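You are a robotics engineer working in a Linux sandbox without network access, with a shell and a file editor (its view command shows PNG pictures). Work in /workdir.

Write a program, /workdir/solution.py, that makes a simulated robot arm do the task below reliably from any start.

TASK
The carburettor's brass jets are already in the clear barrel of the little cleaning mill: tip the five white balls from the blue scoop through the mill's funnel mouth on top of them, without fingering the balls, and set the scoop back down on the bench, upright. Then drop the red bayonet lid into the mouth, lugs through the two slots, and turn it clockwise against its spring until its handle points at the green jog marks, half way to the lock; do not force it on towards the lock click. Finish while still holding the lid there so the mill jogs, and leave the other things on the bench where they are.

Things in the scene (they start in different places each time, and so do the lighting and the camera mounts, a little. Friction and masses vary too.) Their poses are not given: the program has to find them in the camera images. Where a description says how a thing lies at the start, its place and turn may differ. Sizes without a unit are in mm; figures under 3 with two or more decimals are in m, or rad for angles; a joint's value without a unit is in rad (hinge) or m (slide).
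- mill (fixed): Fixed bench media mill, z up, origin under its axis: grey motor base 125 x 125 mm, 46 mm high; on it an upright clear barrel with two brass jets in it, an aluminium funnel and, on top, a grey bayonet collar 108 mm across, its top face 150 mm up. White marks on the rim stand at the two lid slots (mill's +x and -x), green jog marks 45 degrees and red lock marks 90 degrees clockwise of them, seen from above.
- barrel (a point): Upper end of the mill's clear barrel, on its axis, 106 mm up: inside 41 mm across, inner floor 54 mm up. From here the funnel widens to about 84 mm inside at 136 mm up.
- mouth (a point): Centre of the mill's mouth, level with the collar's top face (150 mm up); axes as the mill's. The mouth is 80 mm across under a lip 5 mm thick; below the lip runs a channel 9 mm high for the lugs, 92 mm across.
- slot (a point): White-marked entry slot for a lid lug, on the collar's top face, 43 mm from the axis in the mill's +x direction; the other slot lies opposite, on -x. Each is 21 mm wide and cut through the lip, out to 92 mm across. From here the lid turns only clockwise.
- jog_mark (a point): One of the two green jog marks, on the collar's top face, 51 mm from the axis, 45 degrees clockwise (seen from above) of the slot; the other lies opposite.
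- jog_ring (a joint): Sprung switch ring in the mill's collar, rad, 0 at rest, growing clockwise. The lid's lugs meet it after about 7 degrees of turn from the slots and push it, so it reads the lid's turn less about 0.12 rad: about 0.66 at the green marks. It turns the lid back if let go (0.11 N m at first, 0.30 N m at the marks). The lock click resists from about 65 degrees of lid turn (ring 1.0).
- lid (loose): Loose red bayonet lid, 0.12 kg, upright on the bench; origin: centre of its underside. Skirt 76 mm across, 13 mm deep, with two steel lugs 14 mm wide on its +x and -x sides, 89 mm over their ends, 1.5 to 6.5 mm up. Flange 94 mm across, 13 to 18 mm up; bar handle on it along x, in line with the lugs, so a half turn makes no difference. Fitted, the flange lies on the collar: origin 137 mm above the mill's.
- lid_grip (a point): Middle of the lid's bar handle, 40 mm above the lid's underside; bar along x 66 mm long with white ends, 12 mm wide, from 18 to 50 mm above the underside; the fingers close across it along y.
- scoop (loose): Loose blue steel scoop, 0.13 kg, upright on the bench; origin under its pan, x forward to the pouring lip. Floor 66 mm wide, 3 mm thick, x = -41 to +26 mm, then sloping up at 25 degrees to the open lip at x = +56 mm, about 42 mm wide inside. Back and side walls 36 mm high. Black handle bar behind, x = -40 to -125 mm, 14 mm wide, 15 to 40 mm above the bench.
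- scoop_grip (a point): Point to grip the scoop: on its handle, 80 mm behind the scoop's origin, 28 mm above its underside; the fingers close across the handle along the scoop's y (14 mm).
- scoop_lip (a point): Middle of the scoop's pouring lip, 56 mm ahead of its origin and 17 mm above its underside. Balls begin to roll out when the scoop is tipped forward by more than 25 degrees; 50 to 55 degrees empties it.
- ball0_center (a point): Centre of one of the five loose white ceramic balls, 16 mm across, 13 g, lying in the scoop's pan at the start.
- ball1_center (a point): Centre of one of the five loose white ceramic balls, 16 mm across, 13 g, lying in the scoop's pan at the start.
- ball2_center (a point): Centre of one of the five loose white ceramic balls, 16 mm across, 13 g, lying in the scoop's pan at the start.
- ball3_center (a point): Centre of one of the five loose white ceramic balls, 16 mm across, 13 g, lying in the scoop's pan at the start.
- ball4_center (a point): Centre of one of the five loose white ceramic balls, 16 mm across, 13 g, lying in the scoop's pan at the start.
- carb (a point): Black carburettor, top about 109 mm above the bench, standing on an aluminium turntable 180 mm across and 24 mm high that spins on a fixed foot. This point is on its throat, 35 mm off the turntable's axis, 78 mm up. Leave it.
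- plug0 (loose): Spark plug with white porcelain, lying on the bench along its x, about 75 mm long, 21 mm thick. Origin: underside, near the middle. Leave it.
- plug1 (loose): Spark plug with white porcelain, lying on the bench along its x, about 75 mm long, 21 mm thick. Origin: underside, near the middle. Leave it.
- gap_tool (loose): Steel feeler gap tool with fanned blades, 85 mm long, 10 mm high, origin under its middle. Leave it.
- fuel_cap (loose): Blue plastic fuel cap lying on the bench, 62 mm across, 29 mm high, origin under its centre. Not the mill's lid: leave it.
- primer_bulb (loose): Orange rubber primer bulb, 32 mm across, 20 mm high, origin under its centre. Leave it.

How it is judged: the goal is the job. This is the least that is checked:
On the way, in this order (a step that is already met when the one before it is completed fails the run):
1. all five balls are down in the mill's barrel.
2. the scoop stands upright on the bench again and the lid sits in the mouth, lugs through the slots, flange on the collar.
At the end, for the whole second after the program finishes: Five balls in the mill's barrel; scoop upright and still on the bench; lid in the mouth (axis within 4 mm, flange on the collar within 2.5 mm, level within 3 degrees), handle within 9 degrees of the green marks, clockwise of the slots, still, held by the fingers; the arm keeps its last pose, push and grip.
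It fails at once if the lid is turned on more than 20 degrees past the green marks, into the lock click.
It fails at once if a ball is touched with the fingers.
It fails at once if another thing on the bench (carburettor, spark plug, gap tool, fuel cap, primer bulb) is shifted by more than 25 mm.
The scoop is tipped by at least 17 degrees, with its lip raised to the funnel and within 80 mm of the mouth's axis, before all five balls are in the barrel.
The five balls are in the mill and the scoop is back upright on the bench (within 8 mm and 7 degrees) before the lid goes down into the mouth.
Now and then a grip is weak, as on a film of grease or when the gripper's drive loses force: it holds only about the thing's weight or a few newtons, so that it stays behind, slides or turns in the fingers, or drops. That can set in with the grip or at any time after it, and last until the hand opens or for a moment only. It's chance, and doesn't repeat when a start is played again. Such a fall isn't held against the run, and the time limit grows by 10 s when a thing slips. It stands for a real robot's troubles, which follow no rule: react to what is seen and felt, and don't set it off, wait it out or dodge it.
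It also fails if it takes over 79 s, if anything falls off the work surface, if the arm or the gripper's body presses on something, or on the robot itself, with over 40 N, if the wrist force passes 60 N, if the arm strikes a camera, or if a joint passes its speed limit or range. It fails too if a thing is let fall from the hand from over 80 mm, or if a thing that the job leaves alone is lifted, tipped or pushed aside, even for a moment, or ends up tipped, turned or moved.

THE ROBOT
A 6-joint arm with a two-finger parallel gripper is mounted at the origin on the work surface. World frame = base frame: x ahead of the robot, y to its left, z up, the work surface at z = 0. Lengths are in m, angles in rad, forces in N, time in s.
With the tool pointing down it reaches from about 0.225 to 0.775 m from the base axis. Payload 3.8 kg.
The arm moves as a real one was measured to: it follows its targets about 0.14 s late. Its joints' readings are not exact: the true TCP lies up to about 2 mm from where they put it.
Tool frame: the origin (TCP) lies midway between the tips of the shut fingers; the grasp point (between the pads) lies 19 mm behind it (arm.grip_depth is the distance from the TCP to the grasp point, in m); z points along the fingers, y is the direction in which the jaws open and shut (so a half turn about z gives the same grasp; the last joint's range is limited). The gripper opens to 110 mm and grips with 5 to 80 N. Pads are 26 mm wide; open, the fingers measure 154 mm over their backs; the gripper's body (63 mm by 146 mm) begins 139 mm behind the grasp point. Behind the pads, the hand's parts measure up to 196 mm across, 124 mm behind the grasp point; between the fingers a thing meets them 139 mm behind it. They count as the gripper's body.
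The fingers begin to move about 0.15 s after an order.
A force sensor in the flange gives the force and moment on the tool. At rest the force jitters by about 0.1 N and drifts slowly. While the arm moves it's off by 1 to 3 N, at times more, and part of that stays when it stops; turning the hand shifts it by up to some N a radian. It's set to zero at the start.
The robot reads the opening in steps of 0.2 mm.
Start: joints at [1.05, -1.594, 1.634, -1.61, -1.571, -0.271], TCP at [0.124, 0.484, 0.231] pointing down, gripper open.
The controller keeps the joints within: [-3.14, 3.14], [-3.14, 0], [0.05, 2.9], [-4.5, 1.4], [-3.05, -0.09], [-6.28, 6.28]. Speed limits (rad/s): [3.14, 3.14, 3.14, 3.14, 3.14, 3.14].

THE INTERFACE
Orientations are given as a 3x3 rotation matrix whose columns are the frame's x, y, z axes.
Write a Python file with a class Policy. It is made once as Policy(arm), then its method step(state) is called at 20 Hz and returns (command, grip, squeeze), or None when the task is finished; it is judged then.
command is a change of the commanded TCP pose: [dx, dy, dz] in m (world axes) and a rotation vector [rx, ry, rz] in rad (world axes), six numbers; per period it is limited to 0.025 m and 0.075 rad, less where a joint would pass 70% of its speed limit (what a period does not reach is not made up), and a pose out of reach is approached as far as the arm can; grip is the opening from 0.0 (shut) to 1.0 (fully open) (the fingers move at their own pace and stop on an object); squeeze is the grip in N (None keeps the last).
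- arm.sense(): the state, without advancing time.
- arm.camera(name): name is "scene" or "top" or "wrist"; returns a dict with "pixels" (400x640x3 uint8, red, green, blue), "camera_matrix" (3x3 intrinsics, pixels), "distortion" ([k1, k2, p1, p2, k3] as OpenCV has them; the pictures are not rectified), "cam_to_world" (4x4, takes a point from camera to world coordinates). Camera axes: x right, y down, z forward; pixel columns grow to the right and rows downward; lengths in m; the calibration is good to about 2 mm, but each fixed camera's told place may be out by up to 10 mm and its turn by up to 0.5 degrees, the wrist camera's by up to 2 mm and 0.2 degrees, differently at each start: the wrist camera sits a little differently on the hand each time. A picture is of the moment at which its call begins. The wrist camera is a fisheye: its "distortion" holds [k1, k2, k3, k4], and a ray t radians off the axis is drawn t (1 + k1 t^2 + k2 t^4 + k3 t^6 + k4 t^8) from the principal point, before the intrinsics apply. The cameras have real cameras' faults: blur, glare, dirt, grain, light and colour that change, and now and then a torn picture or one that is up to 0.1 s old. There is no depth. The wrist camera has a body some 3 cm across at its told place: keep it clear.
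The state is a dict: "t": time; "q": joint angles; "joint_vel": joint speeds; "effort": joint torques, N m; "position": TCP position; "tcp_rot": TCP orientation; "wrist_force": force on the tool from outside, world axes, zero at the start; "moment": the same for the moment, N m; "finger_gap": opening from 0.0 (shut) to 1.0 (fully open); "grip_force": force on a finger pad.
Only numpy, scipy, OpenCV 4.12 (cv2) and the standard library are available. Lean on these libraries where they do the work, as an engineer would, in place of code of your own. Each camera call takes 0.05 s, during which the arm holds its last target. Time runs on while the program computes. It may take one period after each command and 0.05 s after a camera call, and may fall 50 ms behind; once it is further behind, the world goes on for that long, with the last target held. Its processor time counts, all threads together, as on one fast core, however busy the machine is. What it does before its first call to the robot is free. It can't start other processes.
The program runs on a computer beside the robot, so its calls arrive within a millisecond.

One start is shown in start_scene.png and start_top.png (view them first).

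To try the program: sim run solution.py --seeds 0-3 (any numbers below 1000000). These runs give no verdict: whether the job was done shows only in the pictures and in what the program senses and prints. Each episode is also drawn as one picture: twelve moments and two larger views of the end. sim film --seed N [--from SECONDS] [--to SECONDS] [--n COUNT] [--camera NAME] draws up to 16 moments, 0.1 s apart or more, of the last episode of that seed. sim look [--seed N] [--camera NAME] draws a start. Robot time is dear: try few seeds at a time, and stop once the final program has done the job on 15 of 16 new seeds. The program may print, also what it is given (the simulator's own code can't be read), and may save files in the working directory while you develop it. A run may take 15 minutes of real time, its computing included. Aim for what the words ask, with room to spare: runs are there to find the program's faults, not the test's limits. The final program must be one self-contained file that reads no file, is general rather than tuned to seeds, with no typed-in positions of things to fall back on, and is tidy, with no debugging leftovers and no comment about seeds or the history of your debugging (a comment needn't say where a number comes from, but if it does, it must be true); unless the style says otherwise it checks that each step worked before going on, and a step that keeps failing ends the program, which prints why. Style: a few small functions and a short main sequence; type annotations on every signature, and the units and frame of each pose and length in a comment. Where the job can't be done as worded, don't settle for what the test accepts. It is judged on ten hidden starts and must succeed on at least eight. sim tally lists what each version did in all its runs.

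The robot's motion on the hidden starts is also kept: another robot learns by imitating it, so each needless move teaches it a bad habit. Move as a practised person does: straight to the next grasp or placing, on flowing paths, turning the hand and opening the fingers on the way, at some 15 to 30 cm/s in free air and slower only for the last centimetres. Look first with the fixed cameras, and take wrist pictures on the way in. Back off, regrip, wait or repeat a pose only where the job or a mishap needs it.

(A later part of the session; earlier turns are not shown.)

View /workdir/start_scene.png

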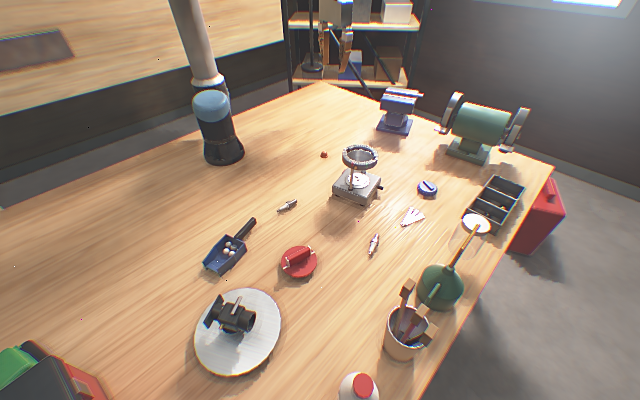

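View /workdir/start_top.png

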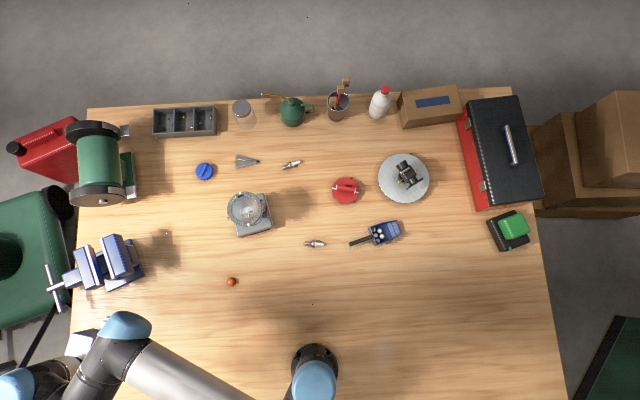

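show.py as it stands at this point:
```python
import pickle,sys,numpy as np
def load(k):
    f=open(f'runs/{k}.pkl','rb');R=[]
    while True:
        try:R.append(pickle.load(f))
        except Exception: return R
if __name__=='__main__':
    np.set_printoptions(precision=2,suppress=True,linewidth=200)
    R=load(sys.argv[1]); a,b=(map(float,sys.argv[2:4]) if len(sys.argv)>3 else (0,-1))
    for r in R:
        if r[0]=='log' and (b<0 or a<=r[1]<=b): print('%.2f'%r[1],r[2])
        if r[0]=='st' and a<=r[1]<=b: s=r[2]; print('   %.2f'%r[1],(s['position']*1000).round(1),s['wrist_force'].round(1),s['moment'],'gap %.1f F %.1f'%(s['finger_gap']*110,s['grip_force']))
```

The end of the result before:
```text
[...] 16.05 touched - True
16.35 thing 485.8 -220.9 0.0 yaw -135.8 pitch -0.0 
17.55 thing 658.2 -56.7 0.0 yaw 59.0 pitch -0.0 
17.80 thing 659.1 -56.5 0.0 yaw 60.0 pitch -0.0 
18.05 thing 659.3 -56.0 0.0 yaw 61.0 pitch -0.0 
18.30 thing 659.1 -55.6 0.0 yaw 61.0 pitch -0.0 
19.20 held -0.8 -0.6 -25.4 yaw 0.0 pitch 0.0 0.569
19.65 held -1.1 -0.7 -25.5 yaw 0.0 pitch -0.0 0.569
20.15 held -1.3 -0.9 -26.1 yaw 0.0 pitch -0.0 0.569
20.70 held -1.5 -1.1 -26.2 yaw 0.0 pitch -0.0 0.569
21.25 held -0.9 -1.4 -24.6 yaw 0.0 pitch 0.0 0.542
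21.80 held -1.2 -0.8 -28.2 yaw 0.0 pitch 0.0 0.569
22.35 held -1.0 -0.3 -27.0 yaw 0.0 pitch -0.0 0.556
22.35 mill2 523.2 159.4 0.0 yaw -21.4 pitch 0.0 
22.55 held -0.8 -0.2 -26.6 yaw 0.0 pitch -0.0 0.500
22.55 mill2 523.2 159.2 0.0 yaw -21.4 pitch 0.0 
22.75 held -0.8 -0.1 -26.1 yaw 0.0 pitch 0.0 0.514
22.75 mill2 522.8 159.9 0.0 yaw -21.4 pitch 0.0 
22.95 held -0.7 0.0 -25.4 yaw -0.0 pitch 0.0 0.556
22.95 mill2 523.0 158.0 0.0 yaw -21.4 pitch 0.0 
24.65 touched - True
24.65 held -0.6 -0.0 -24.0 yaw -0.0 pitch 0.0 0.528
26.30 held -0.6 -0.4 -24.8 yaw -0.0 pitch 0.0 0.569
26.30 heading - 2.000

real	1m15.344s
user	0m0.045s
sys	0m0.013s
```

View /workdir/pics/film_19_0.png

```bash
cd /workdir; cat > pv.py <<'E'
import sys,v,cv2,numpy as np
from show import load
ims=[]
for spec in sys.argv[1:]:
    k,a,b=spec.split(':')
    for r in load(k):
        if r[0]=='pic' and float(a)<=r[1]<=float(b):
            im=cv2.resize(r[3]['pixels'][20:280,210:480],None,fx=1.45,fy=1.45,interpolation=cv2.INTER_CUBIC) if r[2]=='wrist' else cv2.resize(r[3]['pixels'][90:350,170:440],None,fx=1.45,fy=1.45)
            cv2.putText(im,f'{k} {r[1]:.2f}',(3,16),0,.6,(0,255,0),2); ims.append(im)
v.save('m.png',ims,5)
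E
python3 pv.py 1:9.2:13.2 1:22.3:27 0:12.8:13.5 0:23.2:27; python3 show.py 0 23.6 26.5;python3 show.py 1 23.4 26.4
```

View /workdir/m.png

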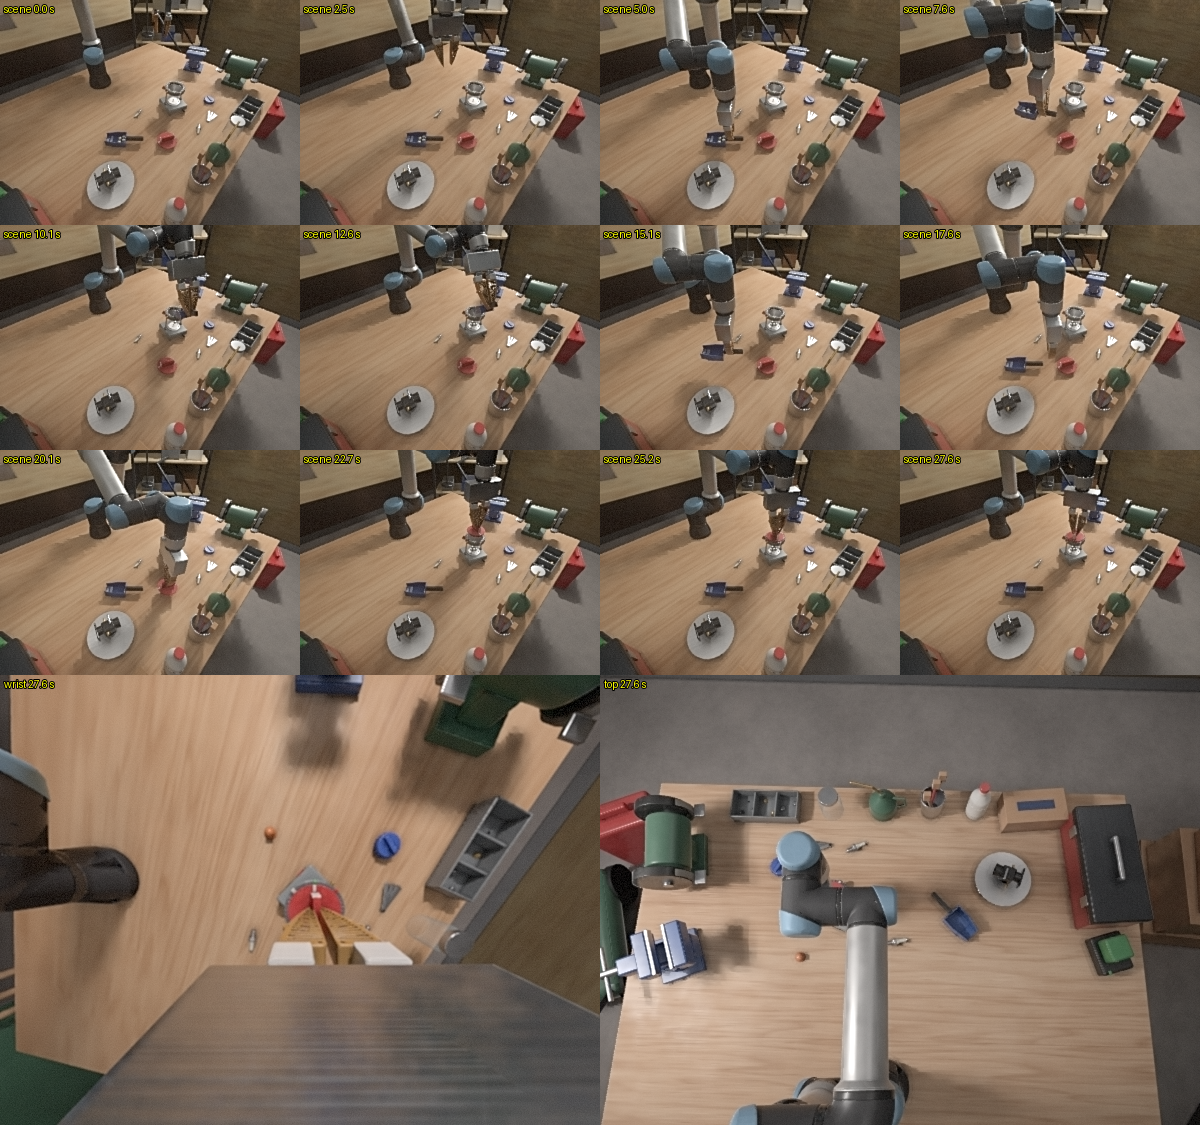

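```text
   23.60 [511.7 254.8 192.7] [-5.9 -0.9 -0.7] [-0.01  0.02  0.  ] gap 9.6 F 60.0
23.65 held -0.3 1.7 -26.5 yaw -0.0 pitch -0.0 0.528
23.65 mill2 511.8 256.0 0.0 yaw 21.6 pitch -0.0 
   23.65 [511.9 255.  191.1] [-6.5 -0.9 -0.9] [ 0.01  0.04 -0.01] gap 9.6 F 60.0
   23.75 [512.1 255.4 187.9] [-6.  -1.  -1.4] [-0.01  0.04  0.02] gap 9.6 F 60.0
   23.80 [512.2 255.5 186.8] [-5.6 -1.1 -1. ] [0.01 0.03 0.  ] gap 9.6 F 60.0
   23.85 [512.4 255.4 185.6] [-5.5 -1.3 -0.9] [0.   0.02 0.02] gap 9.6 F 60.0
   23.90 [512.5 255.3 184.4] [-5.8 -1.  -1.1] [0.02 0.02 0.02] gap 9.6 F 60.0
   23.95 [512.5 255.1 183.5] [-5.6 -0.2 -1.4] [-0.02  0.02  0.  ] gap 9.6 F 60.0
   24.00 [512.5 254.9 182.8] [-5.7 -0.1 -1.2] [-0.04  0.04 -0.01] gap 9.6 F 60.0
   24.05 [512.6 254.7 182.2] [-6.1 -0.8 -1.3] [-0.03  0.02  0.01] gap 9.6 F 60.0
   24.10 [512.6 254.6 181.6] [-6.4 -1.3 -1.1] [-0.01  0.03 -0.  ] gap 9.6 F 60.0
   24.15 [512.6 254.6 180.8] [-6.1 -0.8 -1. ] [-0.01  0.04  0.  ] gap 9.6 F 60.0
   24.20 [512.6 254.6 180. ] [-6.  -0.8 -0.5] [-0.01  0.05  0.  ] gap 9.6 F 60.0
   24.25 [512.6 254.6 179.3] [-5.8 -0.8 -0.5] [-0.02  0.03 -0.01] gap 9.6 F 60.0
   24.30 [512.6 254.6 178.5] [-5.6 -1.  -0.6] [-0.    0.04  0.01] gap 9.6 F 60.0
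   24.35 [512.6 254.6 177.7] [-6.  -1.4 -0.6] [-0.01  0.03  0.02] gap 9.6 F 60.0
   24.40 [512.6 254.6 176.9] [-5.8 -0.7 -1.4] [-0.01  0.02  0.01] gap 9.6 F 60.0
   24.45 [512.6 254.6 176.1] [-6.  -0.9 -0.8] [-0.02  0.05  0.  ] gap 9.6 F 60.0
   24.50 [512.6 254.6 175.3] [-5.4 -0.7 -1.4] [-0.01  0.02  0.01] gap 9.6 F 60.0
   24.55 [512.6 254.6 174.5] [-5.5 -0.8 -1.5] [-0.01  0.03 -0.01] gap 9.6 F 60.0
   24.60 [512.6 254.6 173.7] [-5.9 -0.8 -1.3] [0.   0.03 0.  ] gap 9.6 F 60.0
   24.65 [512.6 254.6 172.9] [-5.7 -0.3 -1.4] [-0.01  0.02  0.01] gap 9.6 F 60.0
24.70 touched - True
24.70 held -0.2 1.7 -22.6 yaw -0.0 pitch -0.0 0.514
   24.70 [512.7 254.6 172.2] [-7.5 -0.9  6. ] [-0.11  0.39  0.02] gap 9.6 F 60.0
   24.80 [513.  254.7 171.5] [-8.7 -1.6  9.5] [-0.22  0.59  0.01] gap 9.6 F 60.0
   24.85 [512.9 254.7 171.7] [-6.  -1.1  5.7] [ 0.1  -0.05  0.02] gap 9.6 F 60.0
   24.90 [512.9 254.7 172. ] [-5.3 -0.3  0.9] [ 0.2  -0.19  0.02] gap 9.6 F 60.0
   24.95 [512.8 254.7 172.1] [-5.7 -0.2  0.1] [ 0.15 -0.05  0.03] gap 9.6 F 60.0
   25.00 [512.7 254.6 172.2] [-5.5 -0.8 -0.1] [0.11 0.02 0.03] gap 9.6 F 60.0
   25.05 [512.7 254.6 172.2] [-6.3 -0.6 -0.2] [0.09 0.01 0.03] gap 9.6 F 60.0
   25.10 [512.7 254.6 172.2] [-5.2 -0.6 -0.1] [ 0.02 -0.09  0.04] gap 9.6 F 60.0
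   25.15 [512.7 254.5 172.2] [-5.  -0.8 -0.5] [-0.12 -0.32  0.05] gap 9.6 F 60.0
   25.20 [512.7 254.6 172.2] [-6.4 -0.3  1.4] [0.09 0.04 0.03] gap 9.6 F 60.0
   25.25 [512.7 254.6 172.3] [-6.8 -0.1  1.9] [0.06 0.15 0.02] gap 9.6 F 60.0
   25.30 [512.7 254.6 172.4] [-6.7 -0.2  2.6] [-0.03  0.21  0.02] gap 9.6 F 60.0
   25.35 [512.7 254.5 172.4] [-7.4 -1.5  2.7] [-0.42  0.21  0.07] gap 9.6 F 60.0
   25.40 [512.8 254.5 172.5] [-7.7 -1.4  3.9] [-0.43  0.24  0.09] gap 9.6 F 60.0
   25.45 [512.8 254.5 172.5] [-7.7 -1.6  3.5] [-0.45  0.28  0.08] gap 9.6 F 60.0
   25.50 [512.8 254.5 172.5] [-8.1 -1.3  3.1] [-0.47  0.3   0.1 ] gap 9.6 F 60.0
   25.55 [512.8 254.5 172.5] [-8.  -1.5  2.9] [-0.48  0.31  0.09] gap 9.6 F 60.0
   25.60 [512.8 254.5 172.5] [-8.6 -0.7  4.2] [-0.47  0.32  0.09] gap 9.6 F 60.0
   25.65 [512.8 254.4 172.6] [-9.1 -0.4  3.9] [-0.45  0.35  0.11] gap 9.6 F 60.0
   25.70 [512.8 254.5 172.6] [-8.1 -0.5  3.8] [-0.44  0.36  0.09] gap 9.6 F 60.0
   25.75 [512.8 254.5 172.5] [-9.1  0.1  3.6] [-0.44  0.37  0.11] gap 9.6 F 60.0
   25.80 [512.8 254.5 172.6] [-10.    0.3   3.9] [-0.42  0.38  0.12] gap 9.6 F 60.0
   25.85 [512.8 254.5 172.6] [-9.   0.8  4.2] [-0.41  0.38  0.11] gap 9.6 F 60.0
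   25.90 [512.8 254.5 172.6] [-9.7  1.1  3.9] [-0.4   0.43  0.11] gap 9.6 F 60.0
   25.95 [512.8 254.5 172.6] [-9.5  1.1  4.7] [-0.38  0.43  0.11] gap 9.6 F 60.0
   26.00 [512.8 254.5 172.5] [-10.1   0.8   4.5] [-0.37  0.44  0.12] gap 9.6 F 60.0
   26.05 [512.8 254.5 172.6] [-9.4  0.6  4.4] [-0.36  0.45  0.14] gap 9.6 F 60.0
   26.10 [512.8 254.5 172.6] [-10.    0.8   4. ] [-0.35  0.46  0.13] gap 9.6 F 60.0
   26.15 [512.8 254.5 172.5] [-10.6   1.    3.8] [-0.36  0.47  0.14] gap 9.6 F 60.0
   26.20 [512.8 254.5 172.6] [-10.5   1.4   3.9] [-0.34  0.46  0.13] gap 9.6 F 60.0
   26.25 [512.8 254.5 172.5] [-10.3   1.    3.8] [-0.41  0.5   0.13] gap 9.6 F 60.0
   26.30 [512.8 254.5 172.5] [-10.5   1.    4.1] [-0.41  0.49  0.15] gap 9.6 F 60.0
26.35 held -0.1 1.3 -23.4 yaw -0.0 pitch 0.0 0.556
26.35 heading - 1.000
   26.35 [512.8 254.5 172.6] [-10.3   0.9   4.2] [-0.4   0.5   0.14] gap 9.6 F 60.0
   23.40 [522.3 158.4 179.9] [-11.5  -6.5  -0.7] [-0.21  0.38  0.06] gap 8.9 F 60.0
   23.45 [522.3 158.3 179.2] [-11.9  -6.4  -0.7] [-0.21  0.39  0.05] gap 8.9 F 60.0
   23.50 [522.3 158.3 178.4] [-11.5  -6.1  -1. ] [-0.21  0.39  0.04] gap 8.9 F 60.0
   23.55 [522.3 158.3 177.6] [-11.2  -6.4  -0.6] [-0.23  0.39  0.04] gap 8.9 F 60.0
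   23.60 [522.3 158.3 176.8] [-11.1  -6.7  -0.9] [-0.23  0.39  0.05] gap 8.9 F 60.0
   23.65 [522.3 158.3 176. ] [-11.9  -7.3  -1. ] [-0.24  0.38  0.06] gap 8.9 F 60.0
   23.70 [522.3 158.3 175.2] [-12.1  -6.8  -0.3] [-0.24  0.4   0.05] gap 8.9 F 60.0
   23.75 [522.3 158.3 174.4] [-12.1  -6.5  -0.9] [-0.22  0.39  0.05] gap 8.9 F 60.0
   23.80 [522.3 158.3 173.6] [-11.3  -6.6  -0.9] [-0.23  0.4   0.05] gap 8.9 F 60.0
   23.85 [522.3 158.3 172.8] [-11.3  -6.4  -1. ] [-0.24  0.4   0.04] gap 8.9 F 60.0
   23.90 [522.3 158.3 172. ] [-11.3  -6.4  -1.1] [-0.23  0.39  0.05] gap 8.9 F 60.0
   23.95 [522.3 158.3 171.2] [-11.   -6.6  -1.2] [-0.21  0.38  0.06] gap 8.9 F 60.0
   24.00 [522.3 158.3 170.4] [-11.9  -6.8  -1.2] [-0.23  0.38  0.04] gap 8.9 F 60.0
   24.05 [522.3 158.3 169.6] [-11.4  -6.3  -1.6] [-0.23  0.37  0.04] gap 8.9 F 60.0
   24.10 [522.3 158.3 168.8] [-11.3  -6.6  -1.2] [-0.24  0.37  0.05] gap 8.9 F 60.0
   24.15 [522.3 158.3 168. ] [-11.3  -6.5  -0.6] [-0.24  0.38  0.03] gap 8.9 F 60.0
   24.20 [522.3 158.3 167.2] [-11.2  -6.7  -0.7] [-0.24  0.38  0.05] gap 8.9 F 60.0
   24.25 [522.3 158.3 166.4] [-10.8  -6.5  -0.6] [-0.22  0.37  0.04] gap 8.9 F 60.0
   24.30 [522.3 158.3 165.6] [-11.1  -6.9  -0.9] [-0.23  0.4   0.04] gap 8.9 F 60.0
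   24.35 [522.3 158.3 164.8] [-11.1  -6.8  -0.6] [-0.23  0.37  0.04] gap 8.9 F 60.0
   24.40 [522.3 158.3 164. ] [-11.5  -6.9  -0.8] [-0.23  0.38  0.03] gap 8.9 F 60.0
   24.45 [522.3 158.3 163.2] [-11.8  -7.1  -0.7] [-0.23  0.39  0.05] gap 8.9 F 60.0
   24.50 [522.3 158.3 162.4] [-11.9  -7.   -0.9] [-0.23  0.4   0.07] gap 8.9 F 60.0
   24.55 [522.3 158.3 161.6] [-11.4  -6.4  -0.9] [-0.2   0.39  0.05] gap 8.9 F 60.0
   24.60 [522.3 158.3 160.8] [-11.5  -6.2  -0.4] [-0.2   0.38  0.04] gap 8.9 F 60.0
24.65 touched - True
24.65 held -0.6 -0.0 -24.0 yaw -0.0 pitch 0.0 0.528
   24.65 [522.5 158.3 160.4] [-15.3  -6.5  12.7] [-0.33  1.48  0.06] gap 8.9 F 60.0
   24.75 [522.9 158.3 160.1] [-17.8  -7.   22.1] [-0.44  2.29  0.07] gap 8.9 F 60.0
   24.80 [522.9 158.3 160.3] [-13.9  -6.2  11.2] [-0.33  1.04  0.1 ] gap 8.9 F 60.0
   24.85 [522.8 158.3 160.5] [-11.2  -6.5   4.2] [-0.18  0.18  0.11] gap 8.9 F 60.0
   24.90 [522.7 158.3 160.5] [-11.5  -6.3   2.8] [-0.19  0.29  0.09] gap 8.9 F 60.0
   24.95 [522.6 158.3 160.5] [-11.3  -6.4   2. ] [-0.18  0.32  0.08] gap 8.9 F 60.0
   25.00 [522.6 158.3 160.6] [-11.6  -6.6   1.8] [-0.19  0.31  0.07] gap 8.9 F 60.0
   25.05 [522.5 158.3 160.5] [-11.1  -6.2   1.7] [-0.19  0.33  0.08] gap 8.9 F 60.0
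   25.10 [522.5 158.3 160.6] [-11.   -6.1   1.3] [-0.27  0.18  0.07] gap 8.9 F 60.0
   25.15 [522.6 158.4 160.6] [-9.  -4.2  0.5] [ 0.35 -0.42  0.19] gap 8.9 F 60.0
   25.20 [522.7 158.5 160.6] [-8.4 -3.5  0.9] [ 0.47 -0.47  0.2 ] gap 8.9 F 60.0
   25.25 [522.7 158.6 160.6] [-7.4 -4.1  0.9] [ 0.55 -0.54  0.19] gap 8.9 F 60.0
   25.30 [522.7 158.6 160.6] [-8.  -2.3  1. ] [ 0.65 -0.58  0.22] gap 8.9 F 60.0
   25.35 [522.8 158.6 160.6] [-8.5 -1.9  0.8] [ 0.67 -0.62  0.23] gap 8.9 F 60.0
   25.40 [522.7 158.6 160.6] [-7.2 -1.4  0.9] [ 0.67 -0.66  0.23] gap 8.9 F 60.0
   25.45 [522.7 158.6 160.6] [-7.  -0.8  0.5] [ 0.71 -0.69  0.23] gap 8.9 F 60.0
   25.50 [522.8 158.6 160.6] [-6.2 -0.4  0.8] [ 0.74 -0.72  0.26] gap 8.9 F 60.1
   25.55 [522.8 158.6 160.6] [-5.8 -0.8  0.4] [ 0.74 -0.74  0.26] gap 8.9 F 60.1
   25.60 [522.8 158.7 160.6] [-5.1 -0.7  0.3] [ 0.77 -0.8   0.26] gap 8.9 F 60.1
   25.65 [522.8 158.7 160.6] [-5.3  0.5  0.7] [ 0.79 -0.81  0.29] gap 8.9 F 60.1
   25.70 [522.8 158.6 160.6] [-5.6  0.3  1.5] [ 0.81 -0.85  0.28] gap 8.9 F 60.1
   25.75 [522.8 158.7 160.7] [-5.1  1.1  1.8] [ 0.82 -0.87  0.31] gap 8.9 F 60.1
   25.80 [522.8 158.6 160.6] [-4.9  1.   0.5] [ 0.82 -0.9   0.3 ] gap 8.9 F 60.1
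   25.85 [522.8 158.6 160.7] [-4.   0.9  1. ] [ 0.82 -0.9   0.3 ] gap 8.9 F 60.1
   25.90 [522.8 158.6 160.7] [-3.8  1.6  0.6] [ 0.81 -0.92  0.31] gap 8.9 F 60.1
   25.95 [522.8 158.6 160.7] [-3.2  1.5  1.5] [ 0.81 -0.94  0.31] gap 8.9 F 60.1
   26.00 [522.8 158.6 160.7] [-3.4  1.7  1.4] [ 0.81 -0.95  0.32] gap 8.9 F 60.1
   26.05 [522.8 158.7 160.7] [-3.3  1.5  1.4] [ 0.78 -0.99  0.32] gap 8.9 F 60.1
   26.10 [522.8 158.6 160.7] [-3.1  1.5  1.6] [ 0.78 -0.98  0.32] gap 8.9 F 60.1
   26.15 [522.8 158.6 160.7] [-3.   1.2  0.9] [ 0.78 -0.97  0.32] gap 8.9 F 60.1
   26.20 [522.8 158.6 160.7] [-3.4  1.3  0.8] [ 0.79 -0.99  0.32] gap 8.9 F 60.1
   26.25 [522.8 158.6 160.7] [-2.9  1.6  1. ] [ 0.78 -0.98  0.3 ] gap 8.9 F 60.1
26.30 held -0.6 -0.4 -24.8 yaw -0.0 pitch 0.0 0.569
26.30 heading - 2.000
   26.30 [522.8 158.6 160.7] [-3.   1.6  0.6] [ 0.78 -0.97  0.31] gap 8.9 F 60.1
```

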